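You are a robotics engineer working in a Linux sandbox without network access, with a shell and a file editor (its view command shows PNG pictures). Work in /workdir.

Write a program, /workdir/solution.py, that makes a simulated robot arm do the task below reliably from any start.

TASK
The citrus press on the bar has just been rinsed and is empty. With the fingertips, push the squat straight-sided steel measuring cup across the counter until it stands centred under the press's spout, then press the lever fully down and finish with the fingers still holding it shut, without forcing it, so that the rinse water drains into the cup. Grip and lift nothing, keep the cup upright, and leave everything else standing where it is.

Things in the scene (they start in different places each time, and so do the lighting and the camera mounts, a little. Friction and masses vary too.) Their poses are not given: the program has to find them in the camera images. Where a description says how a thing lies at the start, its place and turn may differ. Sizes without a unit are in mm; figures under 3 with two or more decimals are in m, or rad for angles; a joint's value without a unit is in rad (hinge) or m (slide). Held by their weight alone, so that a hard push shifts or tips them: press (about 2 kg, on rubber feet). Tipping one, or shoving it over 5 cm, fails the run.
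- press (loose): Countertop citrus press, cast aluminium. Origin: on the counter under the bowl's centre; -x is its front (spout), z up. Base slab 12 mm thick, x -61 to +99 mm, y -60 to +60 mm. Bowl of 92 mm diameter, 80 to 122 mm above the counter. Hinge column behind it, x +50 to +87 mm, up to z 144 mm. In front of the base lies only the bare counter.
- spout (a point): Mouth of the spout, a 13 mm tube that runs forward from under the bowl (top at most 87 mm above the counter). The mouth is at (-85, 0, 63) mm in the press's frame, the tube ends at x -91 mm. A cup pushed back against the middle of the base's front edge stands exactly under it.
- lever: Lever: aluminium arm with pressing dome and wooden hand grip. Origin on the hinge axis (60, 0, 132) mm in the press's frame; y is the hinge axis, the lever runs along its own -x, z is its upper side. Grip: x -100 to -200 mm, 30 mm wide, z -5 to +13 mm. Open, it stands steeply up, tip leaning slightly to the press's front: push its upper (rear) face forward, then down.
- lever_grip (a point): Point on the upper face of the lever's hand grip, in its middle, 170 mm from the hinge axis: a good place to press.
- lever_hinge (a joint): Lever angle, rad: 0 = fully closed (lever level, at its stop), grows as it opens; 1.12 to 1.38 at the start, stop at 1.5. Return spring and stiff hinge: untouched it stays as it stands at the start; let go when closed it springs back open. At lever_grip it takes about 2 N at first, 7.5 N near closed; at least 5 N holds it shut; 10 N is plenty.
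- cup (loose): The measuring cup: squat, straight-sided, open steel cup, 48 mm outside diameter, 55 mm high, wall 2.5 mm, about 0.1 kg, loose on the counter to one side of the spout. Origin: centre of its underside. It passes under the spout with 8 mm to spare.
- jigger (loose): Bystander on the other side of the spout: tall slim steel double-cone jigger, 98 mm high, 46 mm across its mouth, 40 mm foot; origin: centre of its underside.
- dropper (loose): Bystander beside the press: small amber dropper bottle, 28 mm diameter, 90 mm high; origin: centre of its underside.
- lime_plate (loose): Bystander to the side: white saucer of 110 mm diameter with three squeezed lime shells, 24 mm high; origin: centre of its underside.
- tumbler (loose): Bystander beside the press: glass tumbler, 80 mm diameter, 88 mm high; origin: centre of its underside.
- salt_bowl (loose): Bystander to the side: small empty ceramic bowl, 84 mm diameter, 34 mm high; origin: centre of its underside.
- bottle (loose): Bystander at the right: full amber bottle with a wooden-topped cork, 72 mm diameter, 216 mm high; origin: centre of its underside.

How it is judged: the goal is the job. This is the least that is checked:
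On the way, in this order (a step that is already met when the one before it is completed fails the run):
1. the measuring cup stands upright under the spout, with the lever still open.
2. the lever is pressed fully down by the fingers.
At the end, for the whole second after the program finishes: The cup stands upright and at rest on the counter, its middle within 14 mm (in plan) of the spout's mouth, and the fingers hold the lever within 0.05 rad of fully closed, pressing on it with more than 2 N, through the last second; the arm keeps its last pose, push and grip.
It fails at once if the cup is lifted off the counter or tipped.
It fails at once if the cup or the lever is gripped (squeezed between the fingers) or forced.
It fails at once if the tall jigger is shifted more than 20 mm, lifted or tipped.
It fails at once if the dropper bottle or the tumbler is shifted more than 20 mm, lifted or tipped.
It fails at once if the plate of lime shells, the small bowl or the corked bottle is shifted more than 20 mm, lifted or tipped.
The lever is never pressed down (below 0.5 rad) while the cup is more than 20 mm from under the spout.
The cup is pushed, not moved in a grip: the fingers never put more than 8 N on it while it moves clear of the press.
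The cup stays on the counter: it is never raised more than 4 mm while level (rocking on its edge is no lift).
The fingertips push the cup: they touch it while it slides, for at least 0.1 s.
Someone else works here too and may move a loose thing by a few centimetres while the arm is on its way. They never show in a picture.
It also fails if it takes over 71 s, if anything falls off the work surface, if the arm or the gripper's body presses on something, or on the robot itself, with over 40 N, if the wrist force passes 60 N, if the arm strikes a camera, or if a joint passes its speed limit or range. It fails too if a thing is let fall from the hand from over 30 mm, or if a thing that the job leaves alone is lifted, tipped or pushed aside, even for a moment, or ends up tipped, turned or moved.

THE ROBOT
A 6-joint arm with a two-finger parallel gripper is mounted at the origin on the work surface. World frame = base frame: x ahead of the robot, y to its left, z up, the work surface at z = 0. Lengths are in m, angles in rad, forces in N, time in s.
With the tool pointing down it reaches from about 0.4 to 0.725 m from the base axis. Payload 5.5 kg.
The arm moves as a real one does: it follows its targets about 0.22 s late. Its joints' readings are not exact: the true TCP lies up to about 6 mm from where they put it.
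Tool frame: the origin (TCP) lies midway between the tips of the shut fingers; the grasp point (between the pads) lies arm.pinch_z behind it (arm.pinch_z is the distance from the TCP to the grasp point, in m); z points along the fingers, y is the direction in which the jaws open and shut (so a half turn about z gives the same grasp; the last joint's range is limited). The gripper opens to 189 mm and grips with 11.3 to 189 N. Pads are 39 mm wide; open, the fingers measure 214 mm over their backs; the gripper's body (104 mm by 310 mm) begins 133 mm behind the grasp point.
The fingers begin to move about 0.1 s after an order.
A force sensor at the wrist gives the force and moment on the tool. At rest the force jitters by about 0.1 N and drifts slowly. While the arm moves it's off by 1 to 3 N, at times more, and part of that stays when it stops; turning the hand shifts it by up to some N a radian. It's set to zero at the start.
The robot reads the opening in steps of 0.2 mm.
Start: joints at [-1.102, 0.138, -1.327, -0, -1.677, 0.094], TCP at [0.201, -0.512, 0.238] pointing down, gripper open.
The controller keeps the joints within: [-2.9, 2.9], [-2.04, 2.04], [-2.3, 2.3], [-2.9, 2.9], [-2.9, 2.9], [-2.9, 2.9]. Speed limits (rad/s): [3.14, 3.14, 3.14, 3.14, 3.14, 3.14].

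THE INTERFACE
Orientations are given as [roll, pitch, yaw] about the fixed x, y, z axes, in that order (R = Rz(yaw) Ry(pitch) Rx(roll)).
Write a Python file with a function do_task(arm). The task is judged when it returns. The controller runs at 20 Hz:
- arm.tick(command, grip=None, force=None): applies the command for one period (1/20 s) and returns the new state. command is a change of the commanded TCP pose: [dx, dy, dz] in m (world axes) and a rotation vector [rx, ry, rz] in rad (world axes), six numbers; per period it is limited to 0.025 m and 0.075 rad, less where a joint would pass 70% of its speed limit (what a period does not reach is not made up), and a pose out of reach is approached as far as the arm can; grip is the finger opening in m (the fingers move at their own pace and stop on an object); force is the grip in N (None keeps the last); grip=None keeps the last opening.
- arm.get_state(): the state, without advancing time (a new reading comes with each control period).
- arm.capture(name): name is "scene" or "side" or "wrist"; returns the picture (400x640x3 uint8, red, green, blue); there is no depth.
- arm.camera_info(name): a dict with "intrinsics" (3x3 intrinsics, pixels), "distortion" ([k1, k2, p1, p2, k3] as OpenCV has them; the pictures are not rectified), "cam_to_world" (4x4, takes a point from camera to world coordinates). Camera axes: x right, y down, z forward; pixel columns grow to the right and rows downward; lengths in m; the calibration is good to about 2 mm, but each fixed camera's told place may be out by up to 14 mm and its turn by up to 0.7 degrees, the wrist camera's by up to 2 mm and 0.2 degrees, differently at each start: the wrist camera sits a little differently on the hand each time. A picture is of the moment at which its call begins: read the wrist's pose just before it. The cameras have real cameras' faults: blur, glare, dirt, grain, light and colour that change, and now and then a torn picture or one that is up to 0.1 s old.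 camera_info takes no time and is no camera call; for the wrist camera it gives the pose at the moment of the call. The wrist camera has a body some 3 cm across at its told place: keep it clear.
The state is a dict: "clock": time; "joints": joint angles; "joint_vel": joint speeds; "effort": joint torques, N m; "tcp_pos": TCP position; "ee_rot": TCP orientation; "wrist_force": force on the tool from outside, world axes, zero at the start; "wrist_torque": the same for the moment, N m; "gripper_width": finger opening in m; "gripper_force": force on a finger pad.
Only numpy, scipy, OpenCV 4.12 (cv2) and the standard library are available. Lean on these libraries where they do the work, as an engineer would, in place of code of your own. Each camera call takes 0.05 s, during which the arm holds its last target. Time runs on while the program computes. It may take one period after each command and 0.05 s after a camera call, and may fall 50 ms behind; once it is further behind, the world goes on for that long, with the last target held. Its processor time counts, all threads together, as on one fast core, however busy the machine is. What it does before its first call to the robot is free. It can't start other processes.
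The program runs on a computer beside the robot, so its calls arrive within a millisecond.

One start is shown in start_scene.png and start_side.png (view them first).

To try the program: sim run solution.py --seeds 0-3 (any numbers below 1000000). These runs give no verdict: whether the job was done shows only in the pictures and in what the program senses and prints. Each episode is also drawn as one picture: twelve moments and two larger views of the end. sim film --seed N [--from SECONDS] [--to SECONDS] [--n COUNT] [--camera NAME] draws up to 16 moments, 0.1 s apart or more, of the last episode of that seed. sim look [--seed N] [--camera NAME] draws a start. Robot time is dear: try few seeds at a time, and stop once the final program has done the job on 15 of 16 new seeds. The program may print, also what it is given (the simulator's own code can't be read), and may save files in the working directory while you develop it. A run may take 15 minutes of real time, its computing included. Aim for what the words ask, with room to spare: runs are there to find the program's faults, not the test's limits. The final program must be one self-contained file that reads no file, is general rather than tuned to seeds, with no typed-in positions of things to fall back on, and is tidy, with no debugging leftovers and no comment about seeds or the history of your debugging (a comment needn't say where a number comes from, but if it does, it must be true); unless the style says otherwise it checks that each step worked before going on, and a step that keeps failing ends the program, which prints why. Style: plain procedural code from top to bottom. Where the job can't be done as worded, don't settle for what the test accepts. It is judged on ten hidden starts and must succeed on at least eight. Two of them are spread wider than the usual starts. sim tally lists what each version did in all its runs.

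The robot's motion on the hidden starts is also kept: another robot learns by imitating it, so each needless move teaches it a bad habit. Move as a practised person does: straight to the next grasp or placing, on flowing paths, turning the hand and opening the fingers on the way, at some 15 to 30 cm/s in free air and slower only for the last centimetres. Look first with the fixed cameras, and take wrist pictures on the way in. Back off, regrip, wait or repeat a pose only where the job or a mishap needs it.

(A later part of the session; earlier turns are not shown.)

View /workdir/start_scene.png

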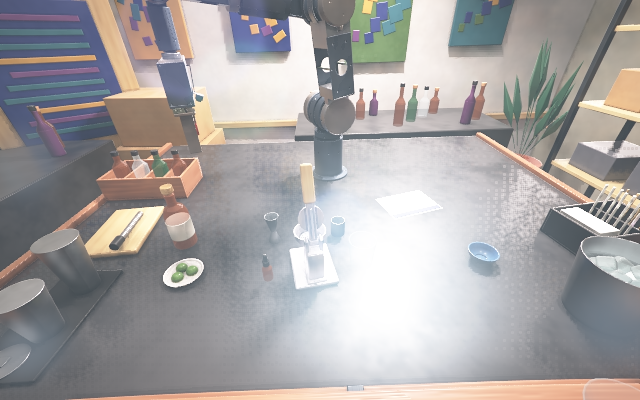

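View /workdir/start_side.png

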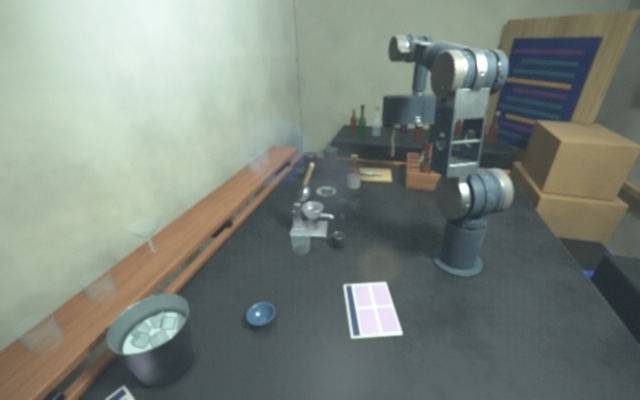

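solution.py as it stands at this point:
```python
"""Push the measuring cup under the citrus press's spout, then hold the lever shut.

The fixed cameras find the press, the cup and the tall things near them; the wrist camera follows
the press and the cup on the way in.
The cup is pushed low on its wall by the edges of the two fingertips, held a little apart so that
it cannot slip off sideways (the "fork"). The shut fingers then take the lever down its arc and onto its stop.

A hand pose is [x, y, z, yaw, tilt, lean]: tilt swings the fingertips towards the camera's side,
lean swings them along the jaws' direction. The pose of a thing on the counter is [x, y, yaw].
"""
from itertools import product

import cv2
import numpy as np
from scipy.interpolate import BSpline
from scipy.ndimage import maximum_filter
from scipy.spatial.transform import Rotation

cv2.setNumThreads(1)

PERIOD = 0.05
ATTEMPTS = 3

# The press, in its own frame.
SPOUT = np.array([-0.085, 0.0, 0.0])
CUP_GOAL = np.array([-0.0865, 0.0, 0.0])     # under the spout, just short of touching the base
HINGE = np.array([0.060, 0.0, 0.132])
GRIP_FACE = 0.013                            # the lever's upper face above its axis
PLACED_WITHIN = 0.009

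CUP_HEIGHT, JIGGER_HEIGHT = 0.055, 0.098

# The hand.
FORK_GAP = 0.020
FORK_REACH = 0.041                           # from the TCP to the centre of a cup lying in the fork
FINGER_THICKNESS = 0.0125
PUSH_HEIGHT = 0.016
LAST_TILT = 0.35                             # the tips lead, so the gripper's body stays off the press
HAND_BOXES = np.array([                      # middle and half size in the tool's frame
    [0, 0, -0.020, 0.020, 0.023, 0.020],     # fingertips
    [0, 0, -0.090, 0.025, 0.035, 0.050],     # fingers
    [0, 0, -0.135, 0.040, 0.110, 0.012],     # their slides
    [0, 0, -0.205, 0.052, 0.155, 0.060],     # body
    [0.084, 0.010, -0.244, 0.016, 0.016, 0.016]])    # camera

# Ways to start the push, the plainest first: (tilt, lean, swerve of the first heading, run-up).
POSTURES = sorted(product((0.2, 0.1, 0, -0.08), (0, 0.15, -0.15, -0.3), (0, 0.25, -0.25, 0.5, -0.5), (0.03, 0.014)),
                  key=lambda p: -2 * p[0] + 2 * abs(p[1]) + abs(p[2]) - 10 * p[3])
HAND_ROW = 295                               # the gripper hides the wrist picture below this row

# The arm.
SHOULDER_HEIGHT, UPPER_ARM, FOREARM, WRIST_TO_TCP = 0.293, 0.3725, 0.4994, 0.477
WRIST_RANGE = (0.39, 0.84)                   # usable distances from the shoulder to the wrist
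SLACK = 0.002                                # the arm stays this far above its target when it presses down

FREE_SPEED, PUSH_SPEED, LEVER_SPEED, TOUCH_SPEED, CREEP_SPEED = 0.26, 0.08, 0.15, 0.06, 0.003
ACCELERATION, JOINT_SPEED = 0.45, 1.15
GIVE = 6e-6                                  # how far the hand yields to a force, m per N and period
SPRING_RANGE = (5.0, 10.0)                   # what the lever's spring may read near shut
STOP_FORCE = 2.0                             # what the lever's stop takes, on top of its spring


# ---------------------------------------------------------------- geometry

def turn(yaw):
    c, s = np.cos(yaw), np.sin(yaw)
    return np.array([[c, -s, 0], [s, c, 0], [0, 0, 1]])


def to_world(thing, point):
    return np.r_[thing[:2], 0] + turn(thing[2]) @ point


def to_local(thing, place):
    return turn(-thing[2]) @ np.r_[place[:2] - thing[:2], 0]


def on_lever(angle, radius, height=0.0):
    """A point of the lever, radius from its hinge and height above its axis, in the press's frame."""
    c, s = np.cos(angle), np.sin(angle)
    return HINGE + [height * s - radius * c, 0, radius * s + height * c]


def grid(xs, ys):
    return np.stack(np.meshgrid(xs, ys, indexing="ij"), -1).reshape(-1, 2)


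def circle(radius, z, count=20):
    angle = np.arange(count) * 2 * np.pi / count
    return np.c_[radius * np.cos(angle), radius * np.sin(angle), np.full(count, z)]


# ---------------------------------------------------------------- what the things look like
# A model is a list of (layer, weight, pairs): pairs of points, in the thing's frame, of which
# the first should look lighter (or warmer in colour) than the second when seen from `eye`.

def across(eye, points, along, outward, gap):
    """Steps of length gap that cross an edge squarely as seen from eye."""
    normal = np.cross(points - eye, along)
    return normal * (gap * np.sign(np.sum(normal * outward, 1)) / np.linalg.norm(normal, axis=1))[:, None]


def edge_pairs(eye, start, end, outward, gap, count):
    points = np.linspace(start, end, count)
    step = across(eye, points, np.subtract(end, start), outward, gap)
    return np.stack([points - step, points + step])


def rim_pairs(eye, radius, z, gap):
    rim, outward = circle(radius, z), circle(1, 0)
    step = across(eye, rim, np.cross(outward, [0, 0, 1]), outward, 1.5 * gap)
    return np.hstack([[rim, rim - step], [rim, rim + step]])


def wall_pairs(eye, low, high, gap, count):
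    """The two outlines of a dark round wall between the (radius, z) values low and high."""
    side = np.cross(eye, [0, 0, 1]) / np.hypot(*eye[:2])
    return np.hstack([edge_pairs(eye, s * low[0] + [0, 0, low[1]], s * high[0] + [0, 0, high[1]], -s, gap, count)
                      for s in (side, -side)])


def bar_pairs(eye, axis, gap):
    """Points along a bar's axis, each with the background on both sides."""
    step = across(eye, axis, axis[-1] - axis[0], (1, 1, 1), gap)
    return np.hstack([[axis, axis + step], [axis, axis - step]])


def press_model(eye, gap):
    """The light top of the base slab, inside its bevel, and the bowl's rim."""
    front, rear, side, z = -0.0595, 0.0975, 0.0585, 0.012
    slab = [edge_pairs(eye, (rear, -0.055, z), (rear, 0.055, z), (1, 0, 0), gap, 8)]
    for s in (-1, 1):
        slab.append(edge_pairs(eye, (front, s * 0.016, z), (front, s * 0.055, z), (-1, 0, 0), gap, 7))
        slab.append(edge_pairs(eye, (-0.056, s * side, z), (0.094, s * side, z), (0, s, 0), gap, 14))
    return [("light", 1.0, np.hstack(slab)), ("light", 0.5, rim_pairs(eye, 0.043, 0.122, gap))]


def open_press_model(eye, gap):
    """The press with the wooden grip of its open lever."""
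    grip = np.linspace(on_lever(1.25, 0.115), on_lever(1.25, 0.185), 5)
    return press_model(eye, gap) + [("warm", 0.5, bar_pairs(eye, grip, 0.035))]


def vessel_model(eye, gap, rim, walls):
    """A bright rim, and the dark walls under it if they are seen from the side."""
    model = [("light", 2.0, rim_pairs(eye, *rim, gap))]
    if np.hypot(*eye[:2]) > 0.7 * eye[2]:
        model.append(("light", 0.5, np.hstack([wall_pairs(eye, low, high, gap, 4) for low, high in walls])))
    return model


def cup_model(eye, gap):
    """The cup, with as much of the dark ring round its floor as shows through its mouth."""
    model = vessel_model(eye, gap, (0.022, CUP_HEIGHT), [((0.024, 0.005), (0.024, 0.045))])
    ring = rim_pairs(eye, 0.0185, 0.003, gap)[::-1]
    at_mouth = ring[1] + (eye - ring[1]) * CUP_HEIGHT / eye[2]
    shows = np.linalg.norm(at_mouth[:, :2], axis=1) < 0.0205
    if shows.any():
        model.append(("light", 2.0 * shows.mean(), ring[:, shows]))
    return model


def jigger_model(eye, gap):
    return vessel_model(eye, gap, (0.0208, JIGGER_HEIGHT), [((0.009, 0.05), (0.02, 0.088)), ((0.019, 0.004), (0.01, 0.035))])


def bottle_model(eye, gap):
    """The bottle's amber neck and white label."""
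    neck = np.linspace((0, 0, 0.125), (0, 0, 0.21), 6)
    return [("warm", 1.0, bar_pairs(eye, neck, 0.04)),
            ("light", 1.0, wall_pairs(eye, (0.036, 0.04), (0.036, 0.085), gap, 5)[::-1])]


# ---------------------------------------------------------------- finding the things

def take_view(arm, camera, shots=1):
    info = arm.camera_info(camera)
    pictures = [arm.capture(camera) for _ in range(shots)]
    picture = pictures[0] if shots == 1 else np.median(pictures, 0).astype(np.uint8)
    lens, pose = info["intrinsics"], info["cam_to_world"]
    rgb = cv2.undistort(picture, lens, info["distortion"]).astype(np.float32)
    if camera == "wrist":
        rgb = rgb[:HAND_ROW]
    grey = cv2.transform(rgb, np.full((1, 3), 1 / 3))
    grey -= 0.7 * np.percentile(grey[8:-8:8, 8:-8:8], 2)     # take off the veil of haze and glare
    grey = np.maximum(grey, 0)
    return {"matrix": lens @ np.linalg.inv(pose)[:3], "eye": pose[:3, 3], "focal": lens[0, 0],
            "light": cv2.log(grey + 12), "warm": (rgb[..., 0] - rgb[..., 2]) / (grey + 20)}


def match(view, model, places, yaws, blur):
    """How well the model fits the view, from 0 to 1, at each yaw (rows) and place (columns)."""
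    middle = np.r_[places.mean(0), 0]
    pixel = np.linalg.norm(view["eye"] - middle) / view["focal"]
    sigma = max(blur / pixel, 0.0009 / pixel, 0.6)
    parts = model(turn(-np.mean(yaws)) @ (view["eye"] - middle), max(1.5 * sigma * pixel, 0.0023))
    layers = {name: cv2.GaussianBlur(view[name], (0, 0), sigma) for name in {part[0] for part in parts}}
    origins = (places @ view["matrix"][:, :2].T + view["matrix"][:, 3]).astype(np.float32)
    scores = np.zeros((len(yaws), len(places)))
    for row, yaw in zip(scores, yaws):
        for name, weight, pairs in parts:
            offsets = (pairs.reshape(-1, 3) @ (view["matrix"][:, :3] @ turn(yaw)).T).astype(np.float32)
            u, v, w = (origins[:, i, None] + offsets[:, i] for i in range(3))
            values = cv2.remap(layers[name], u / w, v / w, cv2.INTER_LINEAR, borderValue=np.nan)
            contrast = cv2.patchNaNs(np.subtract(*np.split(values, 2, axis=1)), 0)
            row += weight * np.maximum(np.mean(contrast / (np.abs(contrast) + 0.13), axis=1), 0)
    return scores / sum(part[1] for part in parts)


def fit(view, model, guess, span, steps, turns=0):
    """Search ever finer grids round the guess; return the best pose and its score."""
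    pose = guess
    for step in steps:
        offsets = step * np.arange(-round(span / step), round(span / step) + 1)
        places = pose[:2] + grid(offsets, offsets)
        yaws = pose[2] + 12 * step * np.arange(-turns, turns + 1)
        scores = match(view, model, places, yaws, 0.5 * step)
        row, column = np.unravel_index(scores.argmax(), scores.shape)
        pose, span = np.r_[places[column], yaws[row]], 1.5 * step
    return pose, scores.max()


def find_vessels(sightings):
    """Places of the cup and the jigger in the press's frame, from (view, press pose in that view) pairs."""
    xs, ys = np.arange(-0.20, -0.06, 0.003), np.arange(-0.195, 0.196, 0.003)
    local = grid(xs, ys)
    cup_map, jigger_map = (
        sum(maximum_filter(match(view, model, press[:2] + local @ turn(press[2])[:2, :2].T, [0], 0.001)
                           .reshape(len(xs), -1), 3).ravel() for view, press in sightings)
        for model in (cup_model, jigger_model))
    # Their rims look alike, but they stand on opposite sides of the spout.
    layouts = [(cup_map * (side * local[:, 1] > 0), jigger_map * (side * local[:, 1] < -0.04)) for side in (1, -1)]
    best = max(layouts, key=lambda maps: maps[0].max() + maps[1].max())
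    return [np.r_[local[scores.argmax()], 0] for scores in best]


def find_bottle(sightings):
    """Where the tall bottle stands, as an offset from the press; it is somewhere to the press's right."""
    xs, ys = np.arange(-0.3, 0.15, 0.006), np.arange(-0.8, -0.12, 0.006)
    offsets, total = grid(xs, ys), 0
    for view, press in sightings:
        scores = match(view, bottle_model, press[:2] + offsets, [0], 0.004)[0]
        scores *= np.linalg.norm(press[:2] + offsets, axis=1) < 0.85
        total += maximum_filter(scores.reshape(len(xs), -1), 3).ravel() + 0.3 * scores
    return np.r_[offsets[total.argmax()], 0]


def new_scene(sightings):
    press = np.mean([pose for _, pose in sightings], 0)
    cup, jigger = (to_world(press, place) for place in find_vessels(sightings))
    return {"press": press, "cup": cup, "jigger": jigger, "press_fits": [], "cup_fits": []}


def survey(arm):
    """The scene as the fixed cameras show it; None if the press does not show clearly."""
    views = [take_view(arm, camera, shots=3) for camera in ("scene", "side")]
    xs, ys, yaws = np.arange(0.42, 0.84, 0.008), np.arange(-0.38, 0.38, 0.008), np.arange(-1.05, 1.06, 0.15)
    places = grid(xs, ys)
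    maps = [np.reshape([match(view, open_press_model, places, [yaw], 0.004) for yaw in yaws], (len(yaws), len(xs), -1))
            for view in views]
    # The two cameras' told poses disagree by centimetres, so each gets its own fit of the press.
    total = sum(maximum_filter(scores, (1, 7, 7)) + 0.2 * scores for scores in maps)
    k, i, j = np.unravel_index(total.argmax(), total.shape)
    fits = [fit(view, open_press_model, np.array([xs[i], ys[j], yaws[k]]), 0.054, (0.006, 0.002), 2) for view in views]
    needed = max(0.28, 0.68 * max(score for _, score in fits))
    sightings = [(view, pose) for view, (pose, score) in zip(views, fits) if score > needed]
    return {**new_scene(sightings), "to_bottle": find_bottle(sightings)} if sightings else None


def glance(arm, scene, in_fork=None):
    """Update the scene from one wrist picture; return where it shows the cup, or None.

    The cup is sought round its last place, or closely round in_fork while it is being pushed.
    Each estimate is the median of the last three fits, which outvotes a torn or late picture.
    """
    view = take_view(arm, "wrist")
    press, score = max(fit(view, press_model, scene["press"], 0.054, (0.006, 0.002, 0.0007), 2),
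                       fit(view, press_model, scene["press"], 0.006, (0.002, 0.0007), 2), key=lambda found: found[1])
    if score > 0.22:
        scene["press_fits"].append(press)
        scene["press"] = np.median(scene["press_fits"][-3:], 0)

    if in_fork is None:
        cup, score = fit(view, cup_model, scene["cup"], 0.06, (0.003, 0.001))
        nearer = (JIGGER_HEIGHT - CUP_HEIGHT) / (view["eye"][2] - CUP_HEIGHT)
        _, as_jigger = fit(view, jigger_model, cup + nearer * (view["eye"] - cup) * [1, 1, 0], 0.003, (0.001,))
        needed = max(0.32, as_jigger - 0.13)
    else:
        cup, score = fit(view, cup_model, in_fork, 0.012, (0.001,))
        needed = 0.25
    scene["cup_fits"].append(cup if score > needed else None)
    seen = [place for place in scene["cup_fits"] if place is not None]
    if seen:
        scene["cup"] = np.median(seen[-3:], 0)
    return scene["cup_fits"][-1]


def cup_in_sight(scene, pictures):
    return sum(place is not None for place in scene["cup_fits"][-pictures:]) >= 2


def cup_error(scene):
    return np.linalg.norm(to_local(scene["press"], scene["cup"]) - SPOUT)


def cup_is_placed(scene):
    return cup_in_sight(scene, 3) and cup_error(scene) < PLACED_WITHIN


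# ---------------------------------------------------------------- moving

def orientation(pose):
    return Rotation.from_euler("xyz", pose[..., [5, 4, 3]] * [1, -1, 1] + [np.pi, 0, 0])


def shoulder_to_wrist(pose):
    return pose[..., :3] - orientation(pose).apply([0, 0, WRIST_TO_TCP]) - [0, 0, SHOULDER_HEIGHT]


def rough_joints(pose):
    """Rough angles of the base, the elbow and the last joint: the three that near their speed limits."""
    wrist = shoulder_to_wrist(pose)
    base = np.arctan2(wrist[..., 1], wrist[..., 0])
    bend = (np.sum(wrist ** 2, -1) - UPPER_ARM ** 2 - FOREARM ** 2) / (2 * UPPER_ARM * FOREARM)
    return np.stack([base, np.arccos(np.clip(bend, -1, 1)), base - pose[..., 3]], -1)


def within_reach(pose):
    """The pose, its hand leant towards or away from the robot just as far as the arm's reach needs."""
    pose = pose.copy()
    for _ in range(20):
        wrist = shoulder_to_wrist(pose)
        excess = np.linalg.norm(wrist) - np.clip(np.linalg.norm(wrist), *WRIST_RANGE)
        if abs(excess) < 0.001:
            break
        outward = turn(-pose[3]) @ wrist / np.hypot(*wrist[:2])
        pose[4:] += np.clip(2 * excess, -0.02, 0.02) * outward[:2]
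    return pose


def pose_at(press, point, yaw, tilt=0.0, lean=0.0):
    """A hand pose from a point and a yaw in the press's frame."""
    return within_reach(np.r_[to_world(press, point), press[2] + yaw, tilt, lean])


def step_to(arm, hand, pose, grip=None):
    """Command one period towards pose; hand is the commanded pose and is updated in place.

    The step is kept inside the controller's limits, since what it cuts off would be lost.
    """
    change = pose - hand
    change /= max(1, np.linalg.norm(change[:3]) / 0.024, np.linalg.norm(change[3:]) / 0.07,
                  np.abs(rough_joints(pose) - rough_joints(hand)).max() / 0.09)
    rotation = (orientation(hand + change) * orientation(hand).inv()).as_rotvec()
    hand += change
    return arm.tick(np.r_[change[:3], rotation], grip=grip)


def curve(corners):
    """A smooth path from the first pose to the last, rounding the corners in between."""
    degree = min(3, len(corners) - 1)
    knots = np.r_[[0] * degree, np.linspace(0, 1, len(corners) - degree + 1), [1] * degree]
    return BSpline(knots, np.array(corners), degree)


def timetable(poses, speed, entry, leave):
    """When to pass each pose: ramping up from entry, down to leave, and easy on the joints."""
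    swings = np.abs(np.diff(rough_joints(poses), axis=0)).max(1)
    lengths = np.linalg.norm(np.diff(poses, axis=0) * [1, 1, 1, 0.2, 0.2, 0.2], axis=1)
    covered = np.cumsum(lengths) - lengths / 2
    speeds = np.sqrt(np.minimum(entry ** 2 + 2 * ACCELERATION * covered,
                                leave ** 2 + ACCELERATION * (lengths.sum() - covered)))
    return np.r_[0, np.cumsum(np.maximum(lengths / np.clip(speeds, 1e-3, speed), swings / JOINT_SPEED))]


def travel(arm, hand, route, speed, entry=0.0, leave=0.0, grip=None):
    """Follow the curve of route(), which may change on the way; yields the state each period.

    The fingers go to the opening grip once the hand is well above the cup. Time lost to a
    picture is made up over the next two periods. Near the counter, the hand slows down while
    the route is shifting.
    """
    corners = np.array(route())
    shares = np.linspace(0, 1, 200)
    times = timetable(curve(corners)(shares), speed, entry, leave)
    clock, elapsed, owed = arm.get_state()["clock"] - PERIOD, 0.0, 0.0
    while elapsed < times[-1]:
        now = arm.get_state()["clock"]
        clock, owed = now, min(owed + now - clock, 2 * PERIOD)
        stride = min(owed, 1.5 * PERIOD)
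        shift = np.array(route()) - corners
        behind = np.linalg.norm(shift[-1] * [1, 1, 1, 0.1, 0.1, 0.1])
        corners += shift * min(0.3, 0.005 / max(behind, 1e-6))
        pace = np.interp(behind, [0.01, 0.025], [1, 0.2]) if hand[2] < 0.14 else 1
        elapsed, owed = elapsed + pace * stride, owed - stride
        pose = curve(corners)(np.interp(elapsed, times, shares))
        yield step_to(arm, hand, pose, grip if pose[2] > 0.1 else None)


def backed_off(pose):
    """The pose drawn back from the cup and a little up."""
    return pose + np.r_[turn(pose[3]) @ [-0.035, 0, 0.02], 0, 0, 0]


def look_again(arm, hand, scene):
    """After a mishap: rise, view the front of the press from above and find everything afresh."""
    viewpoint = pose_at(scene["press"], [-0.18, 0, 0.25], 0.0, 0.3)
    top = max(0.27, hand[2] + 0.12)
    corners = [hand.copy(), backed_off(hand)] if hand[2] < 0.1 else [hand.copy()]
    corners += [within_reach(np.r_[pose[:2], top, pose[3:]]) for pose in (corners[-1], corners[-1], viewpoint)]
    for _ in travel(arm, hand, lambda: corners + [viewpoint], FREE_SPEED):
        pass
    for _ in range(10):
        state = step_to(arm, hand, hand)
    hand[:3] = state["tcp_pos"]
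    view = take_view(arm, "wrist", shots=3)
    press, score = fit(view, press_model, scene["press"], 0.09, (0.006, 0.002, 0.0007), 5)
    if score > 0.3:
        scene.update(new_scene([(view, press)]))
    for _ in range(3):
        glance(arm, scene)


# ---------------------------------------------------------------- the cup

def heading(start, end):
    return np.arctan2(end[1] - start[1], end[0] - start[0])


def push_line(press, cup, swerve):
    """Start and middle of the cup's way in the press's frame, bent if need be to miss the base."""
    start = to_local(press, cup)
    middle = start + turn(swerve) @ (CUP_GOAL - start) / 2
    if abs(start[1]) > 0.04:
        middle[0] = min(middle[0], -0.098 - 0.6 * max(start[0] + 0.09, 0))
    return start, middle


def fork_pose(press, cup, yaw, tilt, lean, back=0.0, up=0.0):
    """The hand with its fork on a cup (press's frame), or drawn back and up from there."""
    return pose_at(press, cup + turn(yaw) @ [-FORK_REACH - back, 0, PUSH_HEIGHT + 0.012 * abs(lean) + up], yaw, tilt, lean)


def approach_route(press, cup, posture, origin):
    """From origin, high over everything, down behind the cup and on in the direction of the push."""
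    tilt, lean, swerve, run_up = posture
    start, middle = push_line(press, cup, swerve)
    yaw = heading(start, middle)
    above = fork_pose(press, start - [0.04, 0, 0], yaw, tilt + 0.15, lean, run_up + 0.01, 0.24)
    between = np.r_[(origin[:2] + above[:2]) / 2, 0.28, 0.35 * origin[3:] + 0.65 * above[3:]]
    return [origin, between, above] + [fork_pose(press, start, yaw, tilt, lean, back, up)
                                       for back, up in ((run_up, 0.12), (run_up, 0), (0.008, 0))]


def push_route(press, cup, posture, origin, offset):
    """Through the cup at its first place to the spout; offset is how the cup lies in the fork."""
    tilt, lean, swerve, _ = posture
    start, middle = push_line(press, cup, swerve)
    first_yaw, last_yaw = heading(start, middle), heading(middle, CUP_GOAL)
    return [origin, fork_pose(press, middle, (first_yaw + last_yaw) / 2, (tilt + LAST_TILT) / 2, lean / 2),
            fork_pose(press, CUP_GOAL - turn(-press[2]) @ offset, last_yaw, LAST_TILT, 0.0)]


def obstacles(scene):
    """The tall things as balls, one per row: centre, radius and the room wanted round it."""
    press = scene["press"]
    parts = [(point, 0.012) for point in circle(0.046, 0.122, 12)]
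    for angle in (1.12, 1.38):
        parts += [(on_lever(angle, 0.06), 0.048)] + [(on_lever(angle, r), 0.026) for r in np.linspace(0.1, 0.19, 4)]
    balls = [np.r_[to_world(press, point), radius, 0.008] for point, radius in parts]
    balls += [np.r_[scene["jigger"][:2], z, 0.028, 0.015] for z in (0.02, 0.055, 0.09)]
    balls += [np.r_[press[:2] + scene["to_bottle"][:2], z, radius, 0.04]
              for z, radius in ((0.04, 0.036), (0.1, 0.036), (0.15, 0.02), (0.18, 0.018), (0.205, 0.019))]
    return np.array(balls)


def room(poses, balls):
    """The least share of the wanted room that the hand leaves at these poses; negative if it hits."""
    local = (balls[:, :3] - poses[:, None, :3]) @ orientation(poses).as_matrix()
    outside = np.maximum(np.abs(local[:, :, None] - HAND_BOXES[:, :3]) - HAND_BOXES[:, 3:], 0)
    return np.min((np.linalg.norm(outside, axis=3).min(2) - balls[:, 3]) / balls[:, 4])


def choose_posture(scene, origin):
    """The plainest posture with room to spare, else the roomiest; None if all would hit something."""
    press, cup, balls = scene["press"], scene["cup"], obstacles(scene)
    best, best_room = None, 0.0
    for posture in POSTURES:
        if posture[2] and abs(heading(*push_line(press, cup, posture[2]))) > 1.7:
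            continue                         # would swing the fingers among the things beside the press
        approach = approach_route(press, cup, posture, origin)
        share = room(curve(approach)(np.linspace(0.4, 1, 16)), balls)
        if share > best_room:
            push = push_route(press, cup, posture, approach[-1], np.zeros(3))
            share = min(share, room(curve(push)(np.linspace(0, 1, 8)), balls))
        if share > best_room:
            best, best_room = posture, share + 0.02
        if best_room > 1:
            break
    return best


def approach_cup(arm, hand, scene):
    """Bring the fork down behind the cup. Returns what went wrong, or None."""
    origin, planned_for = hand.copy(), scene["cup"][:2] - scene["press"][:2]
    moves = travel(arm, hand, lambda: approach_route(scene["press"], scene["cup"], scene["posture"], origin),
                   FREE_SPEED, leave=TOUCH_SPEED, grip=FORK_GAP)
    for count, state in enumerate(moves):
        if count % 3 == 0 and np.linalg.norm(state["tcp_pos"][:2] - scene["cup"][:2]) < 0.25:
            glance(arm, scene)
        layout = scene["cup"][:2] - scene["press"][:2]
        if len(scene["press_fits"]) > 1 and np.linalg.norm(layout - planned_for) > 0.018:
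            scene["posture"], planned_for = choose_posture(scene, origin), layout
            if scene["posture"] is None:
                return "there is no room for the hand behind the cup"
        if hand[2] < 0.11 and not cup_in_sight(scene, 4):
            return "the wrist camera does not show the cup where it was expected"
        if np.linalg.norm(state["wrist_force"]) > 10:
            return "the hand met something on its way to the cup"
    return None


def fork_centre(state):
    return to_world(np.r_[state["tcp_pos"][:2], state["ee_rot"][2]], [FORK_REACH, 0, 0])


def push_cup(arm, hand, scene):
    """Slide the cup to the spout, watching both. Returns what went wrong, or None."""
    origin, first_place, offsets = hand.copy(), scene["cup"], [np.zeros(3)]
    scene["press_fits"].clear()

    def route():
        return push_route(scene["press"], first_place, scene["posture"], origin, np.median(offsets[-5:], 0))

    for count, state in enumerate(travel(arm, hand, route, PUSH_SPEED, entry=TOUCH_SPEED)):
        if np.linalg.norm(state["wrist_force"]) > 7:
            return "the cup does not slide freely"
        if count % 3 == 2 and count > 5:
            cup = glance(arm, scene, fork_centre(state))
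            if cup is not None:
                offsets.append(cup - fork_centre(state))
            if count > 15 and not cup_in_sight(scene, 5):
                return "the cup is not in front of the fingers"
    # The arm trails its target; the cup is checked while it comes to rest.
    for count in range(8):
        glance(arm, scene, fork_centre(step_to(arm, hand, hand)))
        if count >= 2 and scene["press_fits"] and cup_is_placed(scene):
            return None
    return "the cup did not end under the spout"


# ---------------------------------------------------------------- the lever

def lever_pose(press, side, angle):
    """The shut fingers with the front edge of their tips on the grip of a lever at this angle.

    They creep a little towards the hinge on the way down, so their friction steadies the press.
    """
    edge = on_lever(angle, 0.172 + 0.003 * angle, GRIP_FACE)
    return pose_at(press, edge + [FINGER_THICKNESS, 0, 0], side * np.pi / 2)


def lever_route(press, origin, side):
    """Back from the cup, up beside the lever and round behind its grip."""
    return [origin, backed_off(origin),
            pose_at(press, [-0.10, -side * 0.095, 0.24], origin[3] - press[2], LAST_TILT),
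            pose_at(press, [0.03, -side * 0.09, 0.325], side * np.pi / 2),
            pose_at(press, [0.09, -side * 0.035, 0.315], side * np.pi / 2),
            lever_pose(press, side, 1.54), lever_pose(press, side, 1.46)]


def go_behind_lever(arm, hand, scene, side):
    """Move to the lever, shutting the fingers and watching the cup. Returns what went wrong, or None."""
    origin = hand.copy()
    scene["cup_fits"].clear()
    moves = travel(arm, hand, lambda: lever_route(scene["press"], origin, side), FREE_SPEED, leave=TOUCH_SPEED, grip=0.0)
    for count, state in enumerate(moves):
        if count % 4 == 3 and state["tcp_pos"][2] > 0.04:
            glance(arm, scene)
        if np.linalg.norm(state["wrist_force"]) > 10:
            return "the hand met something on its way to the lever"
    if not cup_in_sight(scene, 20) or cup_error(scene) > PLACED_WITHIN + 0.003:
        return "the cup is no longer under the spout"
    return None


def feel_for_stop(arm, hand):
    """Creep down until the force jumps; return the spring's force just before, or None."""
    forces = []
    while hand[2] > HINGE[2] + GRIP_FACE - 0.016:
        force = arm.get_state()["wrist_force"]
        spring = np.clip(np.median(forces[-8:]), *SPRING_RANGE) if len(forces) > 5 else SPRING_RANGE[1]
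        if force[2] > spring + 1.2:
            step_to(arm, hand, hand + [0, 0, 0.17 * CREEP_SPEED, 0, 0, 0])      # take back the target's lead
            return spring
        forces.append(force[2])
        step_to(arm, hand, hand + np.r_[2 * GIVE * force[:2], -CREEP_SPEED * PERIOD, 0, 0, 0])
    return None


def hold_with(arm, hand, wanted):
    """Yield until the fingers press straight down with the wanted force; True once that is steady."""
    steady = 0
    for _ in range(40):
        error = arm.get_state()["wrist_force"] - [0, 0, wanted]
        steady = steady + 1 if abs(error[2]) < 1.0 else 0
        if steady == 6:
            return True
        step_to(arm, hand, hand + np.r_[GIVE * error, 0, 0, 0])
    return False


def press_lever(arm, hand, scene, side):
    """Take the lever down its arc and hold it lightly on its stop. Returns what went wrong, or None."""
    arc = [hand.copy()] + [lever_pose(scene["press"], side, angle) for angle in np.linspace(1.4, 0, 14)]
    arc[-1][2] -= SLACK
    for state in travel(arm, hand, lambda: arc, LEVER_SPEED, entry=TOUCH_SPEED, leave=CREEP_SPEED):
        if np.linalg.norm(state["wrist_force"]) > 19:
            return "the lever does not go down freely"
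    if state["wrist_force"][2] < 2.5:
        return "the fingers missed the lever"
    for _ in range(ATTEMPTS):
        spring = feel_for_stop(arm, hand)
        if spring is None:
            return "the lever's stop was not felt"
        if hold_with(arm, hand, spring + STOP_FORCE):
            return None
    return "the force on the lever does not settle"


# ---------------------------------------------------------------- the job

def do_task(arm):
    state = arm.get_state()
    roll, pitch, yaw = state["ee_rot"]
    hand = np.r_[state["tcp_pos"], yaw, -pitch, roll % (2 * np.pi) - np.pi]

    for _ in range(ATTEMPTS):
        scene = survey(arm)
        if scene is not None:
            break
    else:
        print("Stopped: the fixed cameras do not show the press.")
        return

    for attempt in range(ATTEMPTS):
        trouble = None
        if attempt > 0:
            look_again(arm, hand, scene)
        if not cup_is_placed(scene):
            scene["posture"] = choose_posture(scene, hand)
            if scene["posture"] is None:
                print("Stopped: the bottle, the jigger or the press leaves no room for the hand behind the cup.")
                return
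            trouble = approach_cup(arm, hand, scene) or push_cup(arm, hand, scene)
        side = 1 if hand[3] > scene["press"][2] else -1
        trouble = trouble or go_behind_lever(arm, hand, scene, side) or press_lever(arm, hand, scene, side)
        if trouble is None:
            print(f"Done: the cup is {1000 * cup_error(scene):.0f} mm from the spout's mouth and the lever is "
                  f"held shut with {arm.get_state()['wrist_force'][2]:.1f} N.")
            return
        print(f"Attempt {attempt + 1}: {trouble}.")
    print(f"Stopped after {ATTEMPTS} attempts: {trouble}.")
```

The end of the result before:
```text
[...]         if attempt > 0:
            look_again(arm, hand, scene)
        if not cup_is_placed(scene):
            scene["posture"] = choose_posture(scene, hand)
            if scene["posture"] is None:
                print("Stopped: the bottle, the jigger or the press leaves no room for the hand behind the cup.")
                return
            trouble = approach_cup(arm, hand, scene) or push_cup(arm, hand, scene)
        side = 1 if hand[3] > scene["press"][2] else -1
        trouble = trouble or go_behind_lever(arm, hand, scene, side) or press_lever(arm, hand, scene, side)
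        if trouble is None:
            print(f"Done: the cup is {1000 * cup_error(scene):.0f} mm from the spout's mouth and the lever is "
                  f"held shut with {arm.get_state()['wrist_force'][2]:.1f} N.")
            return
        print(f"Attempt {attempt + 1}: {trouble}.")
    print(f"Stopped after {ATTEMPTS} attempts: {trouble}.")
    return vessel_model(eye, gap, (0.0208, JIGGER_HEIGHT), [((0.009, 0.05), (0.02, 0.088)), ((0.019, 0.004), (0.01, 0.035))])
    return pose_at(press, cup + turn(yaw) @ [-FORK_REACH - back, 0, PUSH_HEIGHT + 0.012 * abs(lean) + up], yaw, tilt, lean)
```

```bash
cd /workdir; python3 - <<'E'
s=open('/workdir/solution.py').read()
def rep(a,b):
    global s
    assert s.count(a)==1,a
    s=s.replace(a,b)
rep('''the press and the cup on the way in.
The cup is pushed low on its wall by the edges of the two fingertips, held a little apart so that
it cannot slip off sideways (the "fork"). The shut fingers then take the lever down its arc and onto its stop.
''','''the press and the cup on the way in. The cup is pushed low on its wall by the edges of the two
fingertips, held a little apart (the "fork") so that it cannot slip off sideways. The shut fingers
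then take the lever down its arc and onto its stop.
''')
rep('''    return vessel_model(eye, gap, (0.0208, JIGGER_HEIGHT), [((0.009, 0.05), (0.02, 0.088)), ((0.019, 0.004), (0.01, 0.035))])''','''    cones = [((0.009, 0.05), (0.02, 0.088)), ((0.019, 0.004), (0.01, 0.035))]
    return vessel_model(eye, gap, (0.0208, JIGGER_HEIGHT), cones)''')
rep('''    return pose_at(press, cup + turn(yaw) @ [-FORK_REACH - back, 0, PUSH_HEIGHT + 0.012 * abs(lean) + up], yaw, tilt, lean)''','''    height = PUSH_HEIGHT + FINGER_THICKNESS * abs(lean) + up
    return pose_at(press, cup + turn(yaw) @ [-FORK_REACH - back, 0, height], yaw, tilt, lean)''')
l="HAND_ROW = 295                               # the gripper hides the wrist picture below this row\n"
rep(l,"");rep("HAND_BOXES = np",l+"HAND_BOXES = np")
rep('''    moves = travel(arm, hand, lambda: lever_route(scene["press"], origin, side), FREE_SPEED, leave=TOUCH_SPEED, grip=0.0)''','''    moves = travel(arm, hand, lambda: lever_route(scene["press"], origin, side),
                   FREE_SPEED, leave=TOUCH_SPEED, grip=0.0)''')
rep("PLACED_WITHIN = 0.009\n\nCUP_HEIGHT, JIGGER_HEIGHT = 0.055, 0.098\n","\nCUP_HEIGHT, JIGGER_HEIGHT = 0.055, 0.098\nPLACED_WITHIN = 0.009                        # of the spout's mouth, in plan\n")
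open('/workdir/solution.py','w').write(s)
E
sim run solution.py --seeds 5000-5007 | grep -v printed
```

```text
seed 5000: ran (15.34 s, 0.29 s of it while the program computed)
  peaks (forces smoothed over 0.04 s; joint_speed as a share of its limit): {'wrist_N': 13.07, 'joint_speed': 0.32}
    Done: the cup is 5 mm from the spout's mouth and the lever is held shut with 9.8 N.
seed 5001: ran (15.18 s, 0.28 s of it while the program computed)
  peaks (forces smoothed over 0.04 s; joint_speed as a share of its limit): {'wrist_N': 12.22, 'joint_speed': 0.35}
    Done: the cup is 4 mm from the spout's mouth and the lever is held shut with 8.9 N.
seed 5002: ran (15.27 s, 0.32 s of it while the program computed)
  peaks (forces smoothed over 0.04 s; joint_speed as a share of its limit): {'wrist_N': 12.04, 'joint_speed': 0.39}
    Done: the cup is 5 mm from the spout's mouth and the lever is held shut with 8.9 N.
seed 5003: ran (14.87 s, 0.32 s of it while the program computed)
  peaks (forces smoothed over 0.04 s; joint_speed as a share of its limit): {'wrist_N': 12.47, 'joint_speed': 0.4}
    Done: the cup is 4 mm from the spout's mouth and the lever is held shut with 9.5 N.
seed 5004: ran (14.65 s, 0.3 s of it while the program computed)
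  peaks (forces smoothed over 0.04 s; joint_speed as a share of its limit): {'wrist_N': 12.71, 'joint_speed': 0.35}
    Done: the cup is 6 mm from the spout's mouth and the lever is held shut with 9.3 N.
seed 5005: ran (14.75 s, 0.3 s of it while the program computed)
  peaks (forces smoothed over 0.04 s; joint_speed as a share of its limit): {'wrist_N': 12.78, 'joint_speed': 0.35}
    Done: the cup is 3 mm from the spout's mouth and the lever is held shut with 9.2 N.
seed 5006: ran (14.25 s, 0.3 s of it while the program computed)
  peaks (forces smoothed over 0.04 s; joint_speed as a share of its limit): {'wrist_N': 13.09, 'joint_speed': 0.38}
    Done: the cup is 2 mm from the spout's mouth and the lever is held shut with 9.3 N.
seed 5007: ran (14.81 s, 0.26 s of it while the program computed)
  peaks (forces smoothed over 0.04 s; joint_speed as a share of its limit): {'wrist_N': 12.53, 'joint_speed': 0.41}
    Done: the cup is 4 mm from the spout's mouth and the lever is held shut with 9.1 N.
seed 5000 drawn, picture: /workdir/pics/film_59_5000.png
seed 5001 drawn, picture: /workdir/pics/film_59_5001.png
seed 5002 drawn, picture: /workdir/pics/film_59_5002.png
seed 5003 drawn, picture: /workdir/pics/film_59_5003.png
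seed 5004 drawn, picture: /workdir/pics/film_59_5004.png
seed 5005 drawn, picture: /workdir/pics/film_59_5005.png
seed 5006 drawn, picture: /workdir/pics/film_59_5006.png
seed 5007 drawn, picture: /workdir/pics/film_59_5007.png
8 run
```

```bash
cd /workdir; sim run solution.py --seeds 5008-5015 | grep -vE "printed|drawn"; python3 - <<'E'
import cv2,glob,numpy as np
T=[]
for s in range(5000,5016):
    im=cv2.imread(glob.glob('/workdir/pics/film_*_%d.png'%s)[0])
    g=lambda im:(255*(im/255.)**(np.log(.4)/np.log(np.median(im)/255+.01))).astype('uint8')
    c=lambda x:cv2.resize(g(x[80:200,30:270]),(320,160),interpolation=cv2.INTER_CUBIC)
    t=np.hstack([np.vstack([c(im[0:225,0:300]),c(im[450:675,900:1200])]),cv2.resize(g(im[675:1040,130:470]),(298,320))]);cv2.putText(t,str(s),(4,16),0,.55,(0,0,255),2);T.append(t)
T+=[T[0]*0]*2
cv2.imwrite('/workdir/m.png',np.vstack([np.hstack(T[i:i+3]) for i in range(0,18,3)]))
E
sim film --seed 5002 --from 4 --to 11.5 --n 16 --camera side; sim tally | tail -20
```

View /workdir/m.png

```text
seed 5008: ran (14.42 s, 0.27 s of it while the program computed)
  peaks (forces smoothed over 0.04 s; joint_speed as a share of its limit): {'wrist_N': 11.97, 'joint_speed': 0.33}
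    Done: the cup is 3 mm from the spout's mouth and the lever is held shut with 9.0 N.
seed 5009: ran (14.63 s, 0.28 s of it while the program computed)
  peaks (forces smoothed over 0.04 s; joint_speed as a share of its limit): {'wrist_N': 13.11, 'joint_speed': 0.35}
    Done: the cup is 5 mm from the spout's mouth and the lever is held shut with 9.6 N.
seed 5010: ran (13.94 s, 0.29 s of it while the program computed)
  peaks (forces smoothed over 0.04 s; joint_speed as a share of its limit): {'wrist_N': 12.81, 'joint_speed': 0.34}
    Done: the cup is 5 mm from the spout's mouth and the lever is held shut with 9.0 N.
seed 5011: ran (14.68 s, 0.28 s of it while the program computed)
  peaks (forces smoothed over 0.04 s; joint_speed as a share of its limit): {'wrist_N': 12.93, 'joint_speed': 0.38}
    Done: the cup is 4 mm from the spout's mouth and the lever is held shut with 9.7 N.
seed 5012: ran (14.13 s, 0.28 s of it while the program computed)
  peaks (forces smoothed over 0.04 s; joint_speed as a share of its limit): {'wrist_N': 13.94, 'joint_speed': 0.32}
    Done: the cup is 4 mm from the spout's mouth and the lever is held shut with 9.5 N.
seed 5013: ran (15.07 s, 0.28 s of it while the program computed)
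  peaks (forces smoothed over 0.04 s; joint_speed as a share of its limit): {'wrist_N': 12.83, 'joint_speed': 0.38}
    Done: the cup is 4 mm from the spout's mouth and the lever is held shut with 9.2 N.
seed 5014: ran (13.98 s, 0.28 s of it while the program computed)
  peaks (forces smoothed over 0.04 s; joint_speed as a share of its limit): {'wrist_N': 13.34, 'joint_speed': 0.34}
    Done: the cup is 2 mm from the spout's mouth and the lever is held shut with 9.2 N.
seed 5015: ran (14.78 s, 0.28 s of it while the program computed)
  peaks (forces smoothed over 0.04 s; joint_speed as a share of its limit): {'wrist_N': 12.1, 'joint_speed': 0.41}
    Done: the cup is 6 mm from the spout's mouth and the lever is held shut with 9.1 N.
8 run
picture: /workdir/pics/part_0_5002.png
version 1, probe.py: 2 runs, on seeds 0-1; peak wrist force 0 N, highest fall 0 mm, largest shift of a thing to be left alone 0 mm
version 2, ex1.py: 1 runs, on seeds 1; peak wrist force 2 N, highest fall 0 mm, largest shift of a thing to be left alone 0 mm
version 3, probe.py: 24 runs, on seeds 0-23; peak wrist force 0 N, highest fall 0 mm, largest shift of a thing to be left alone 0 mm
version 4, dev.py: 2 runs, on seeds 3-4; peak wrist force 60 N, highest fall 0 mm, largest shift of a thing to be left alone 0 mm
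version 5, dev.py: 3 runs, on seeds 4-6; peak wrist force 15 N, highest fall 0 mm, largest shift of a thing to be left alone 0 mm
version 6, dev.py: 5 runs, on seeds 6-10; peak wrist force 14 N, highest fall 0 mm, largest shift of a thing to be left alone 0 mm
version 7, dev.py: 7 runs, on seeds 114,120,128,144,146-147,168; peak wrist force 66 N, highest fall 0 mm, largest shift of a thing to be left alone 2 mm
version 8, dev.py: 5 runs, on seeds 114,120,122,128,168; peak wrist force 14 N, highest fall 0 mm, largest shift of a thing to be left alone 0 mm
version 9, dev.py: 2 runs, on seeds 12-13; peak wrist force 13 N, highest fall 0 mm, largest shift of a thing to be left alone 0 mm
version 10, solution.py as it stands: 16 runs, on seeds 5000-5015; peak wrist force 14 N, highest fall 0 mm, largest shift of a thing to be left alone 0 mm
```

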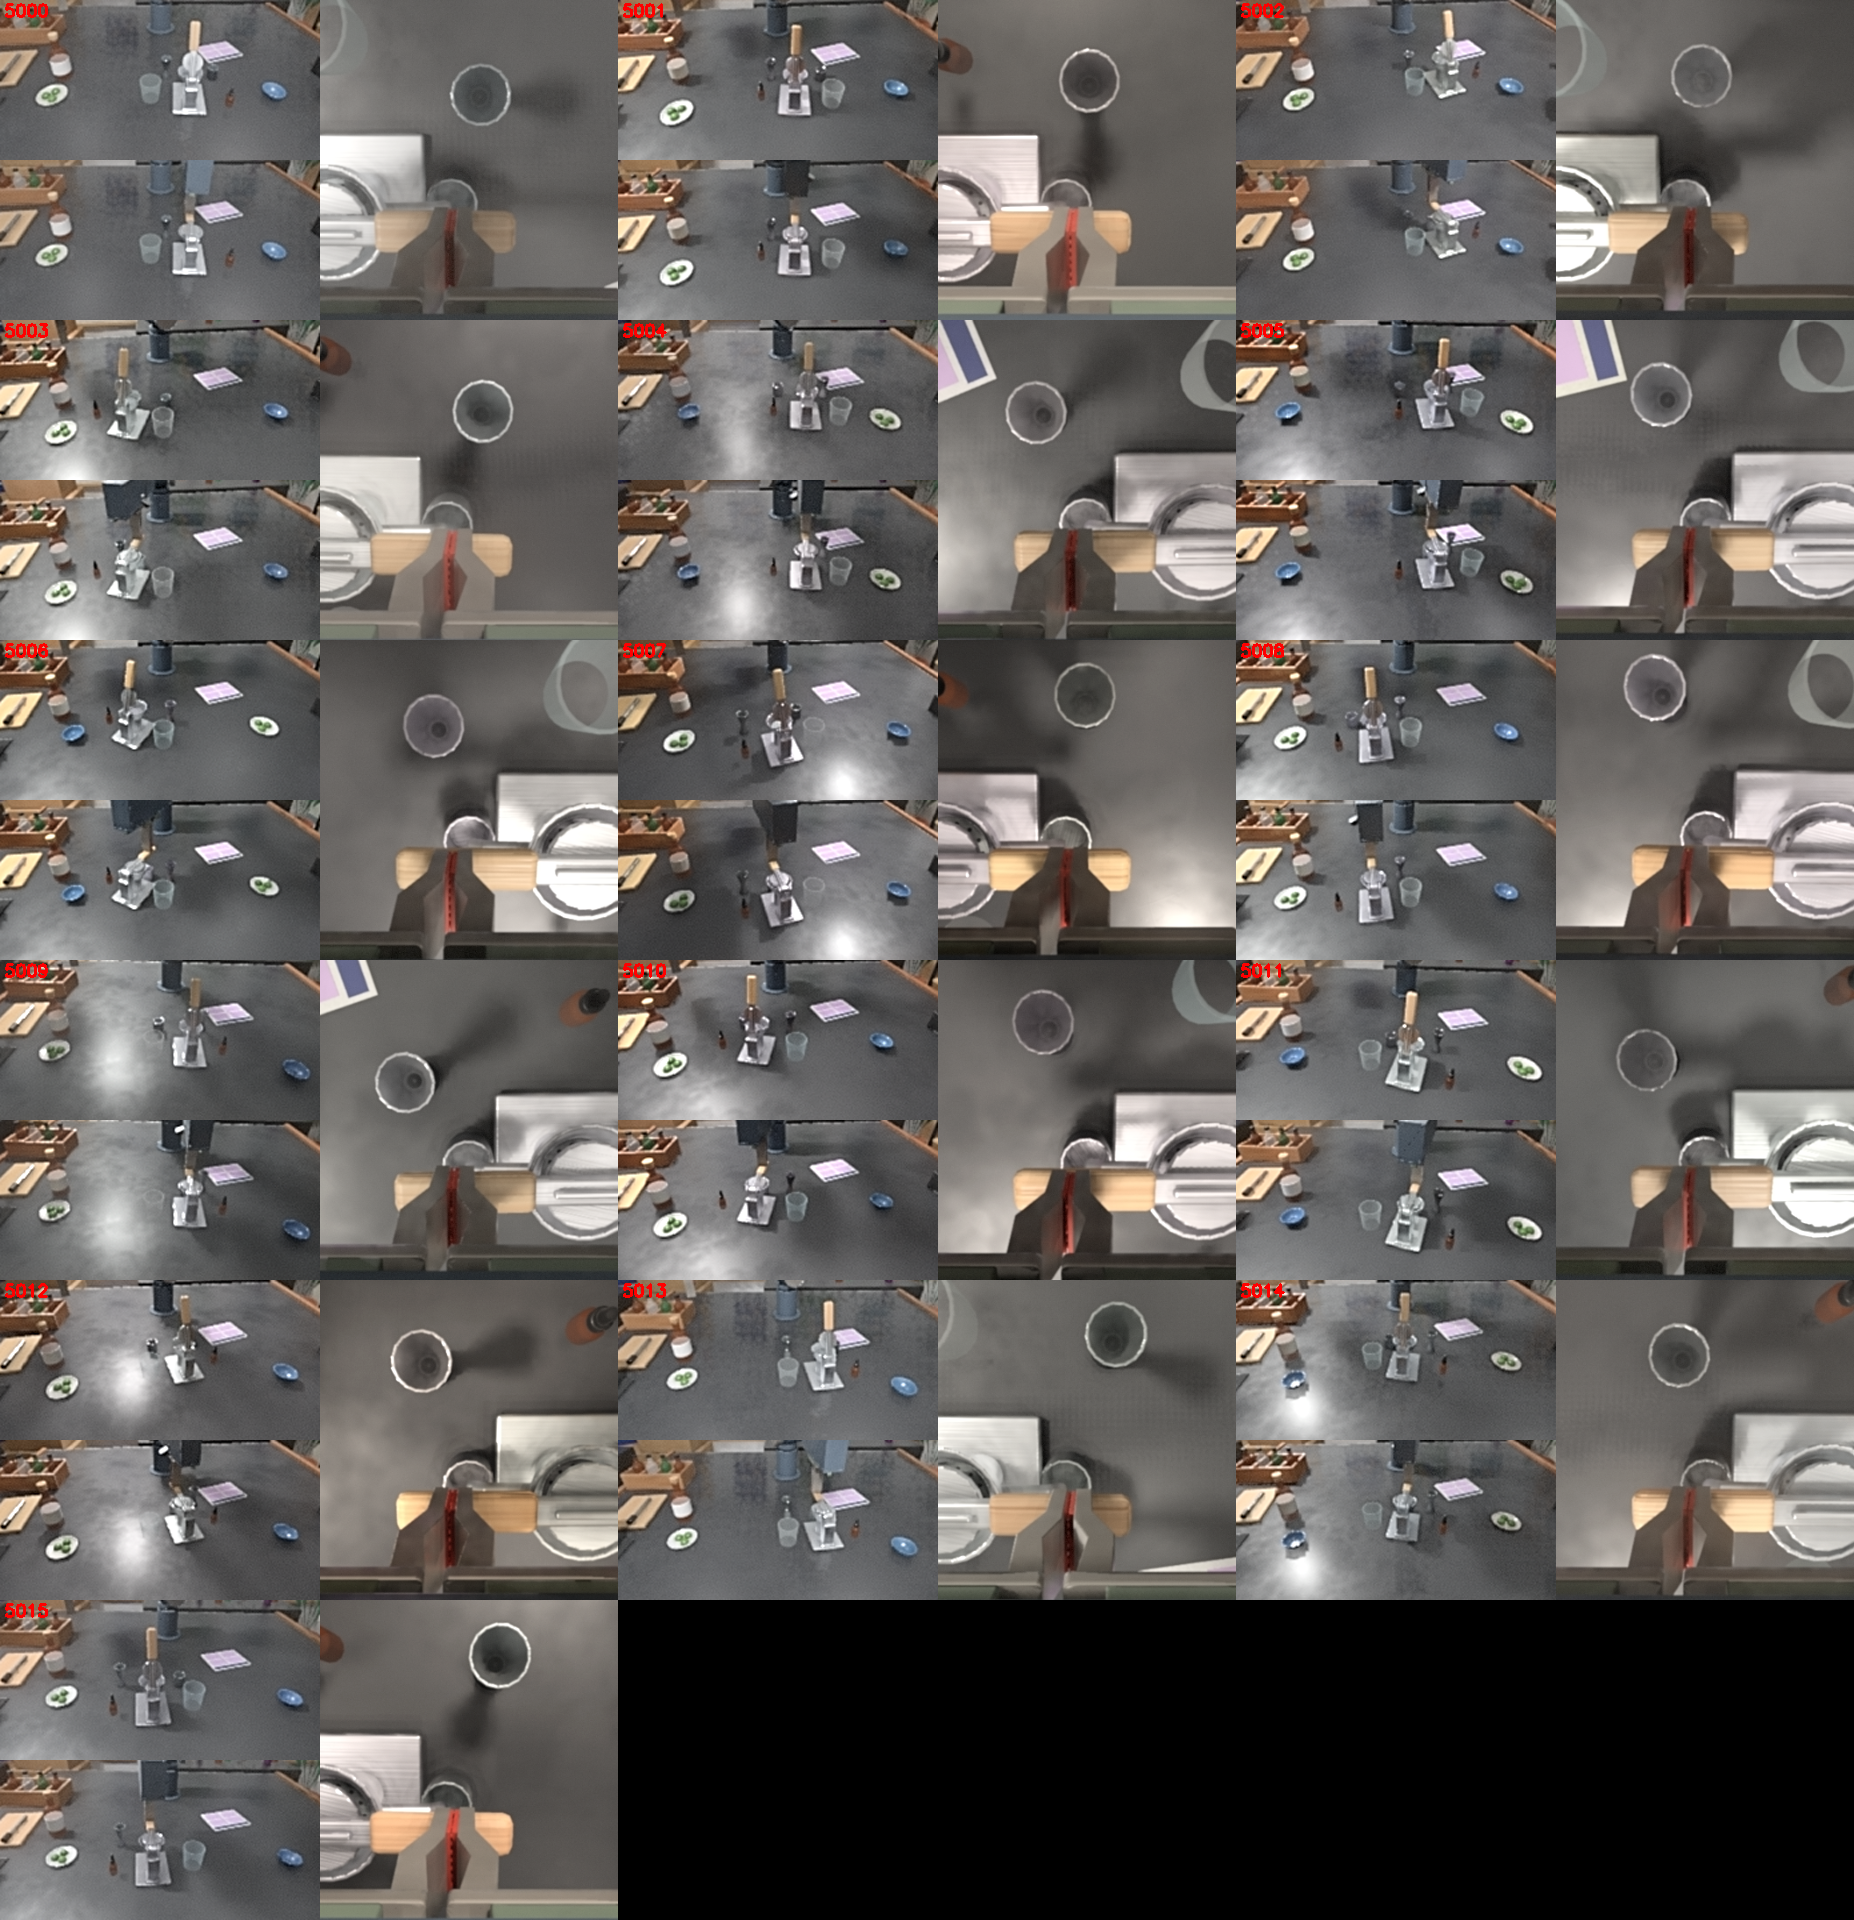

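View /workdir/pics/part_0_5002.png

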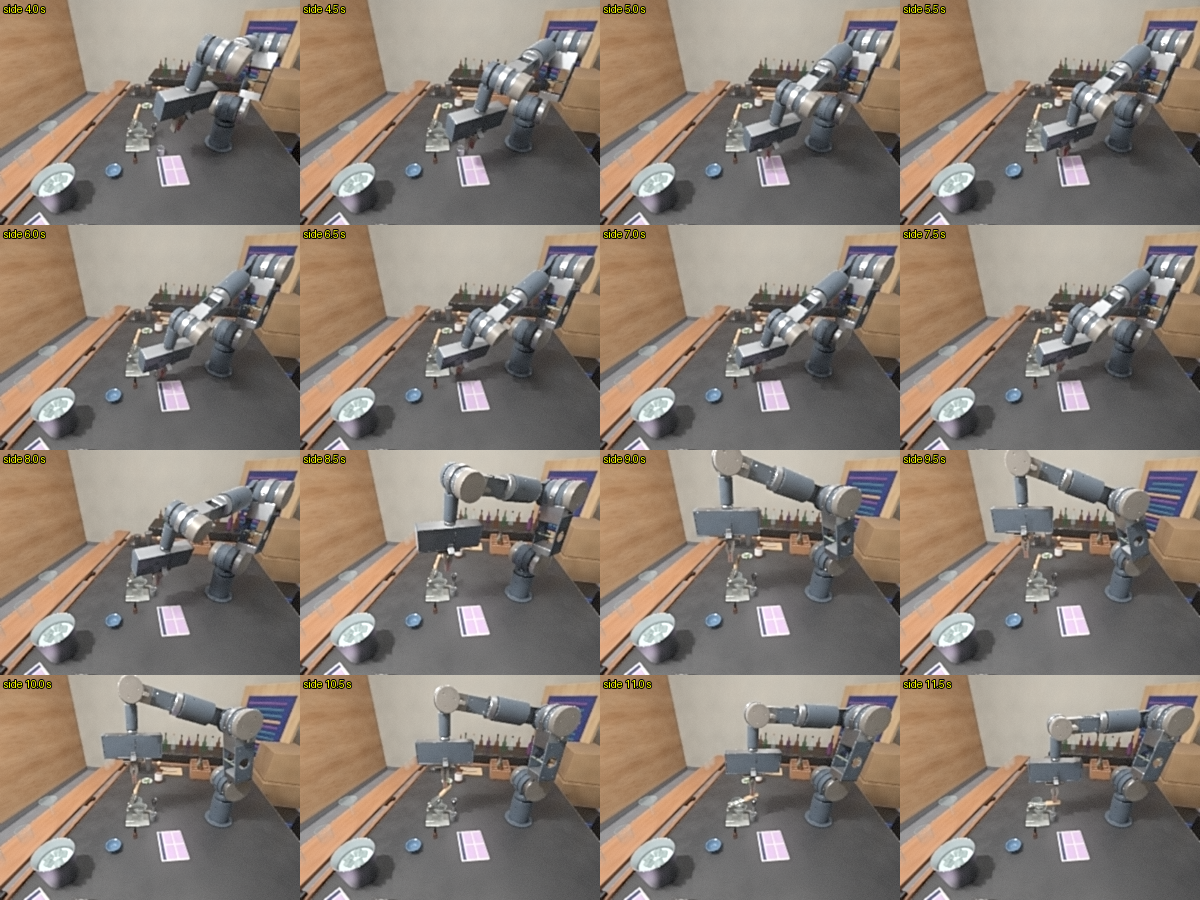

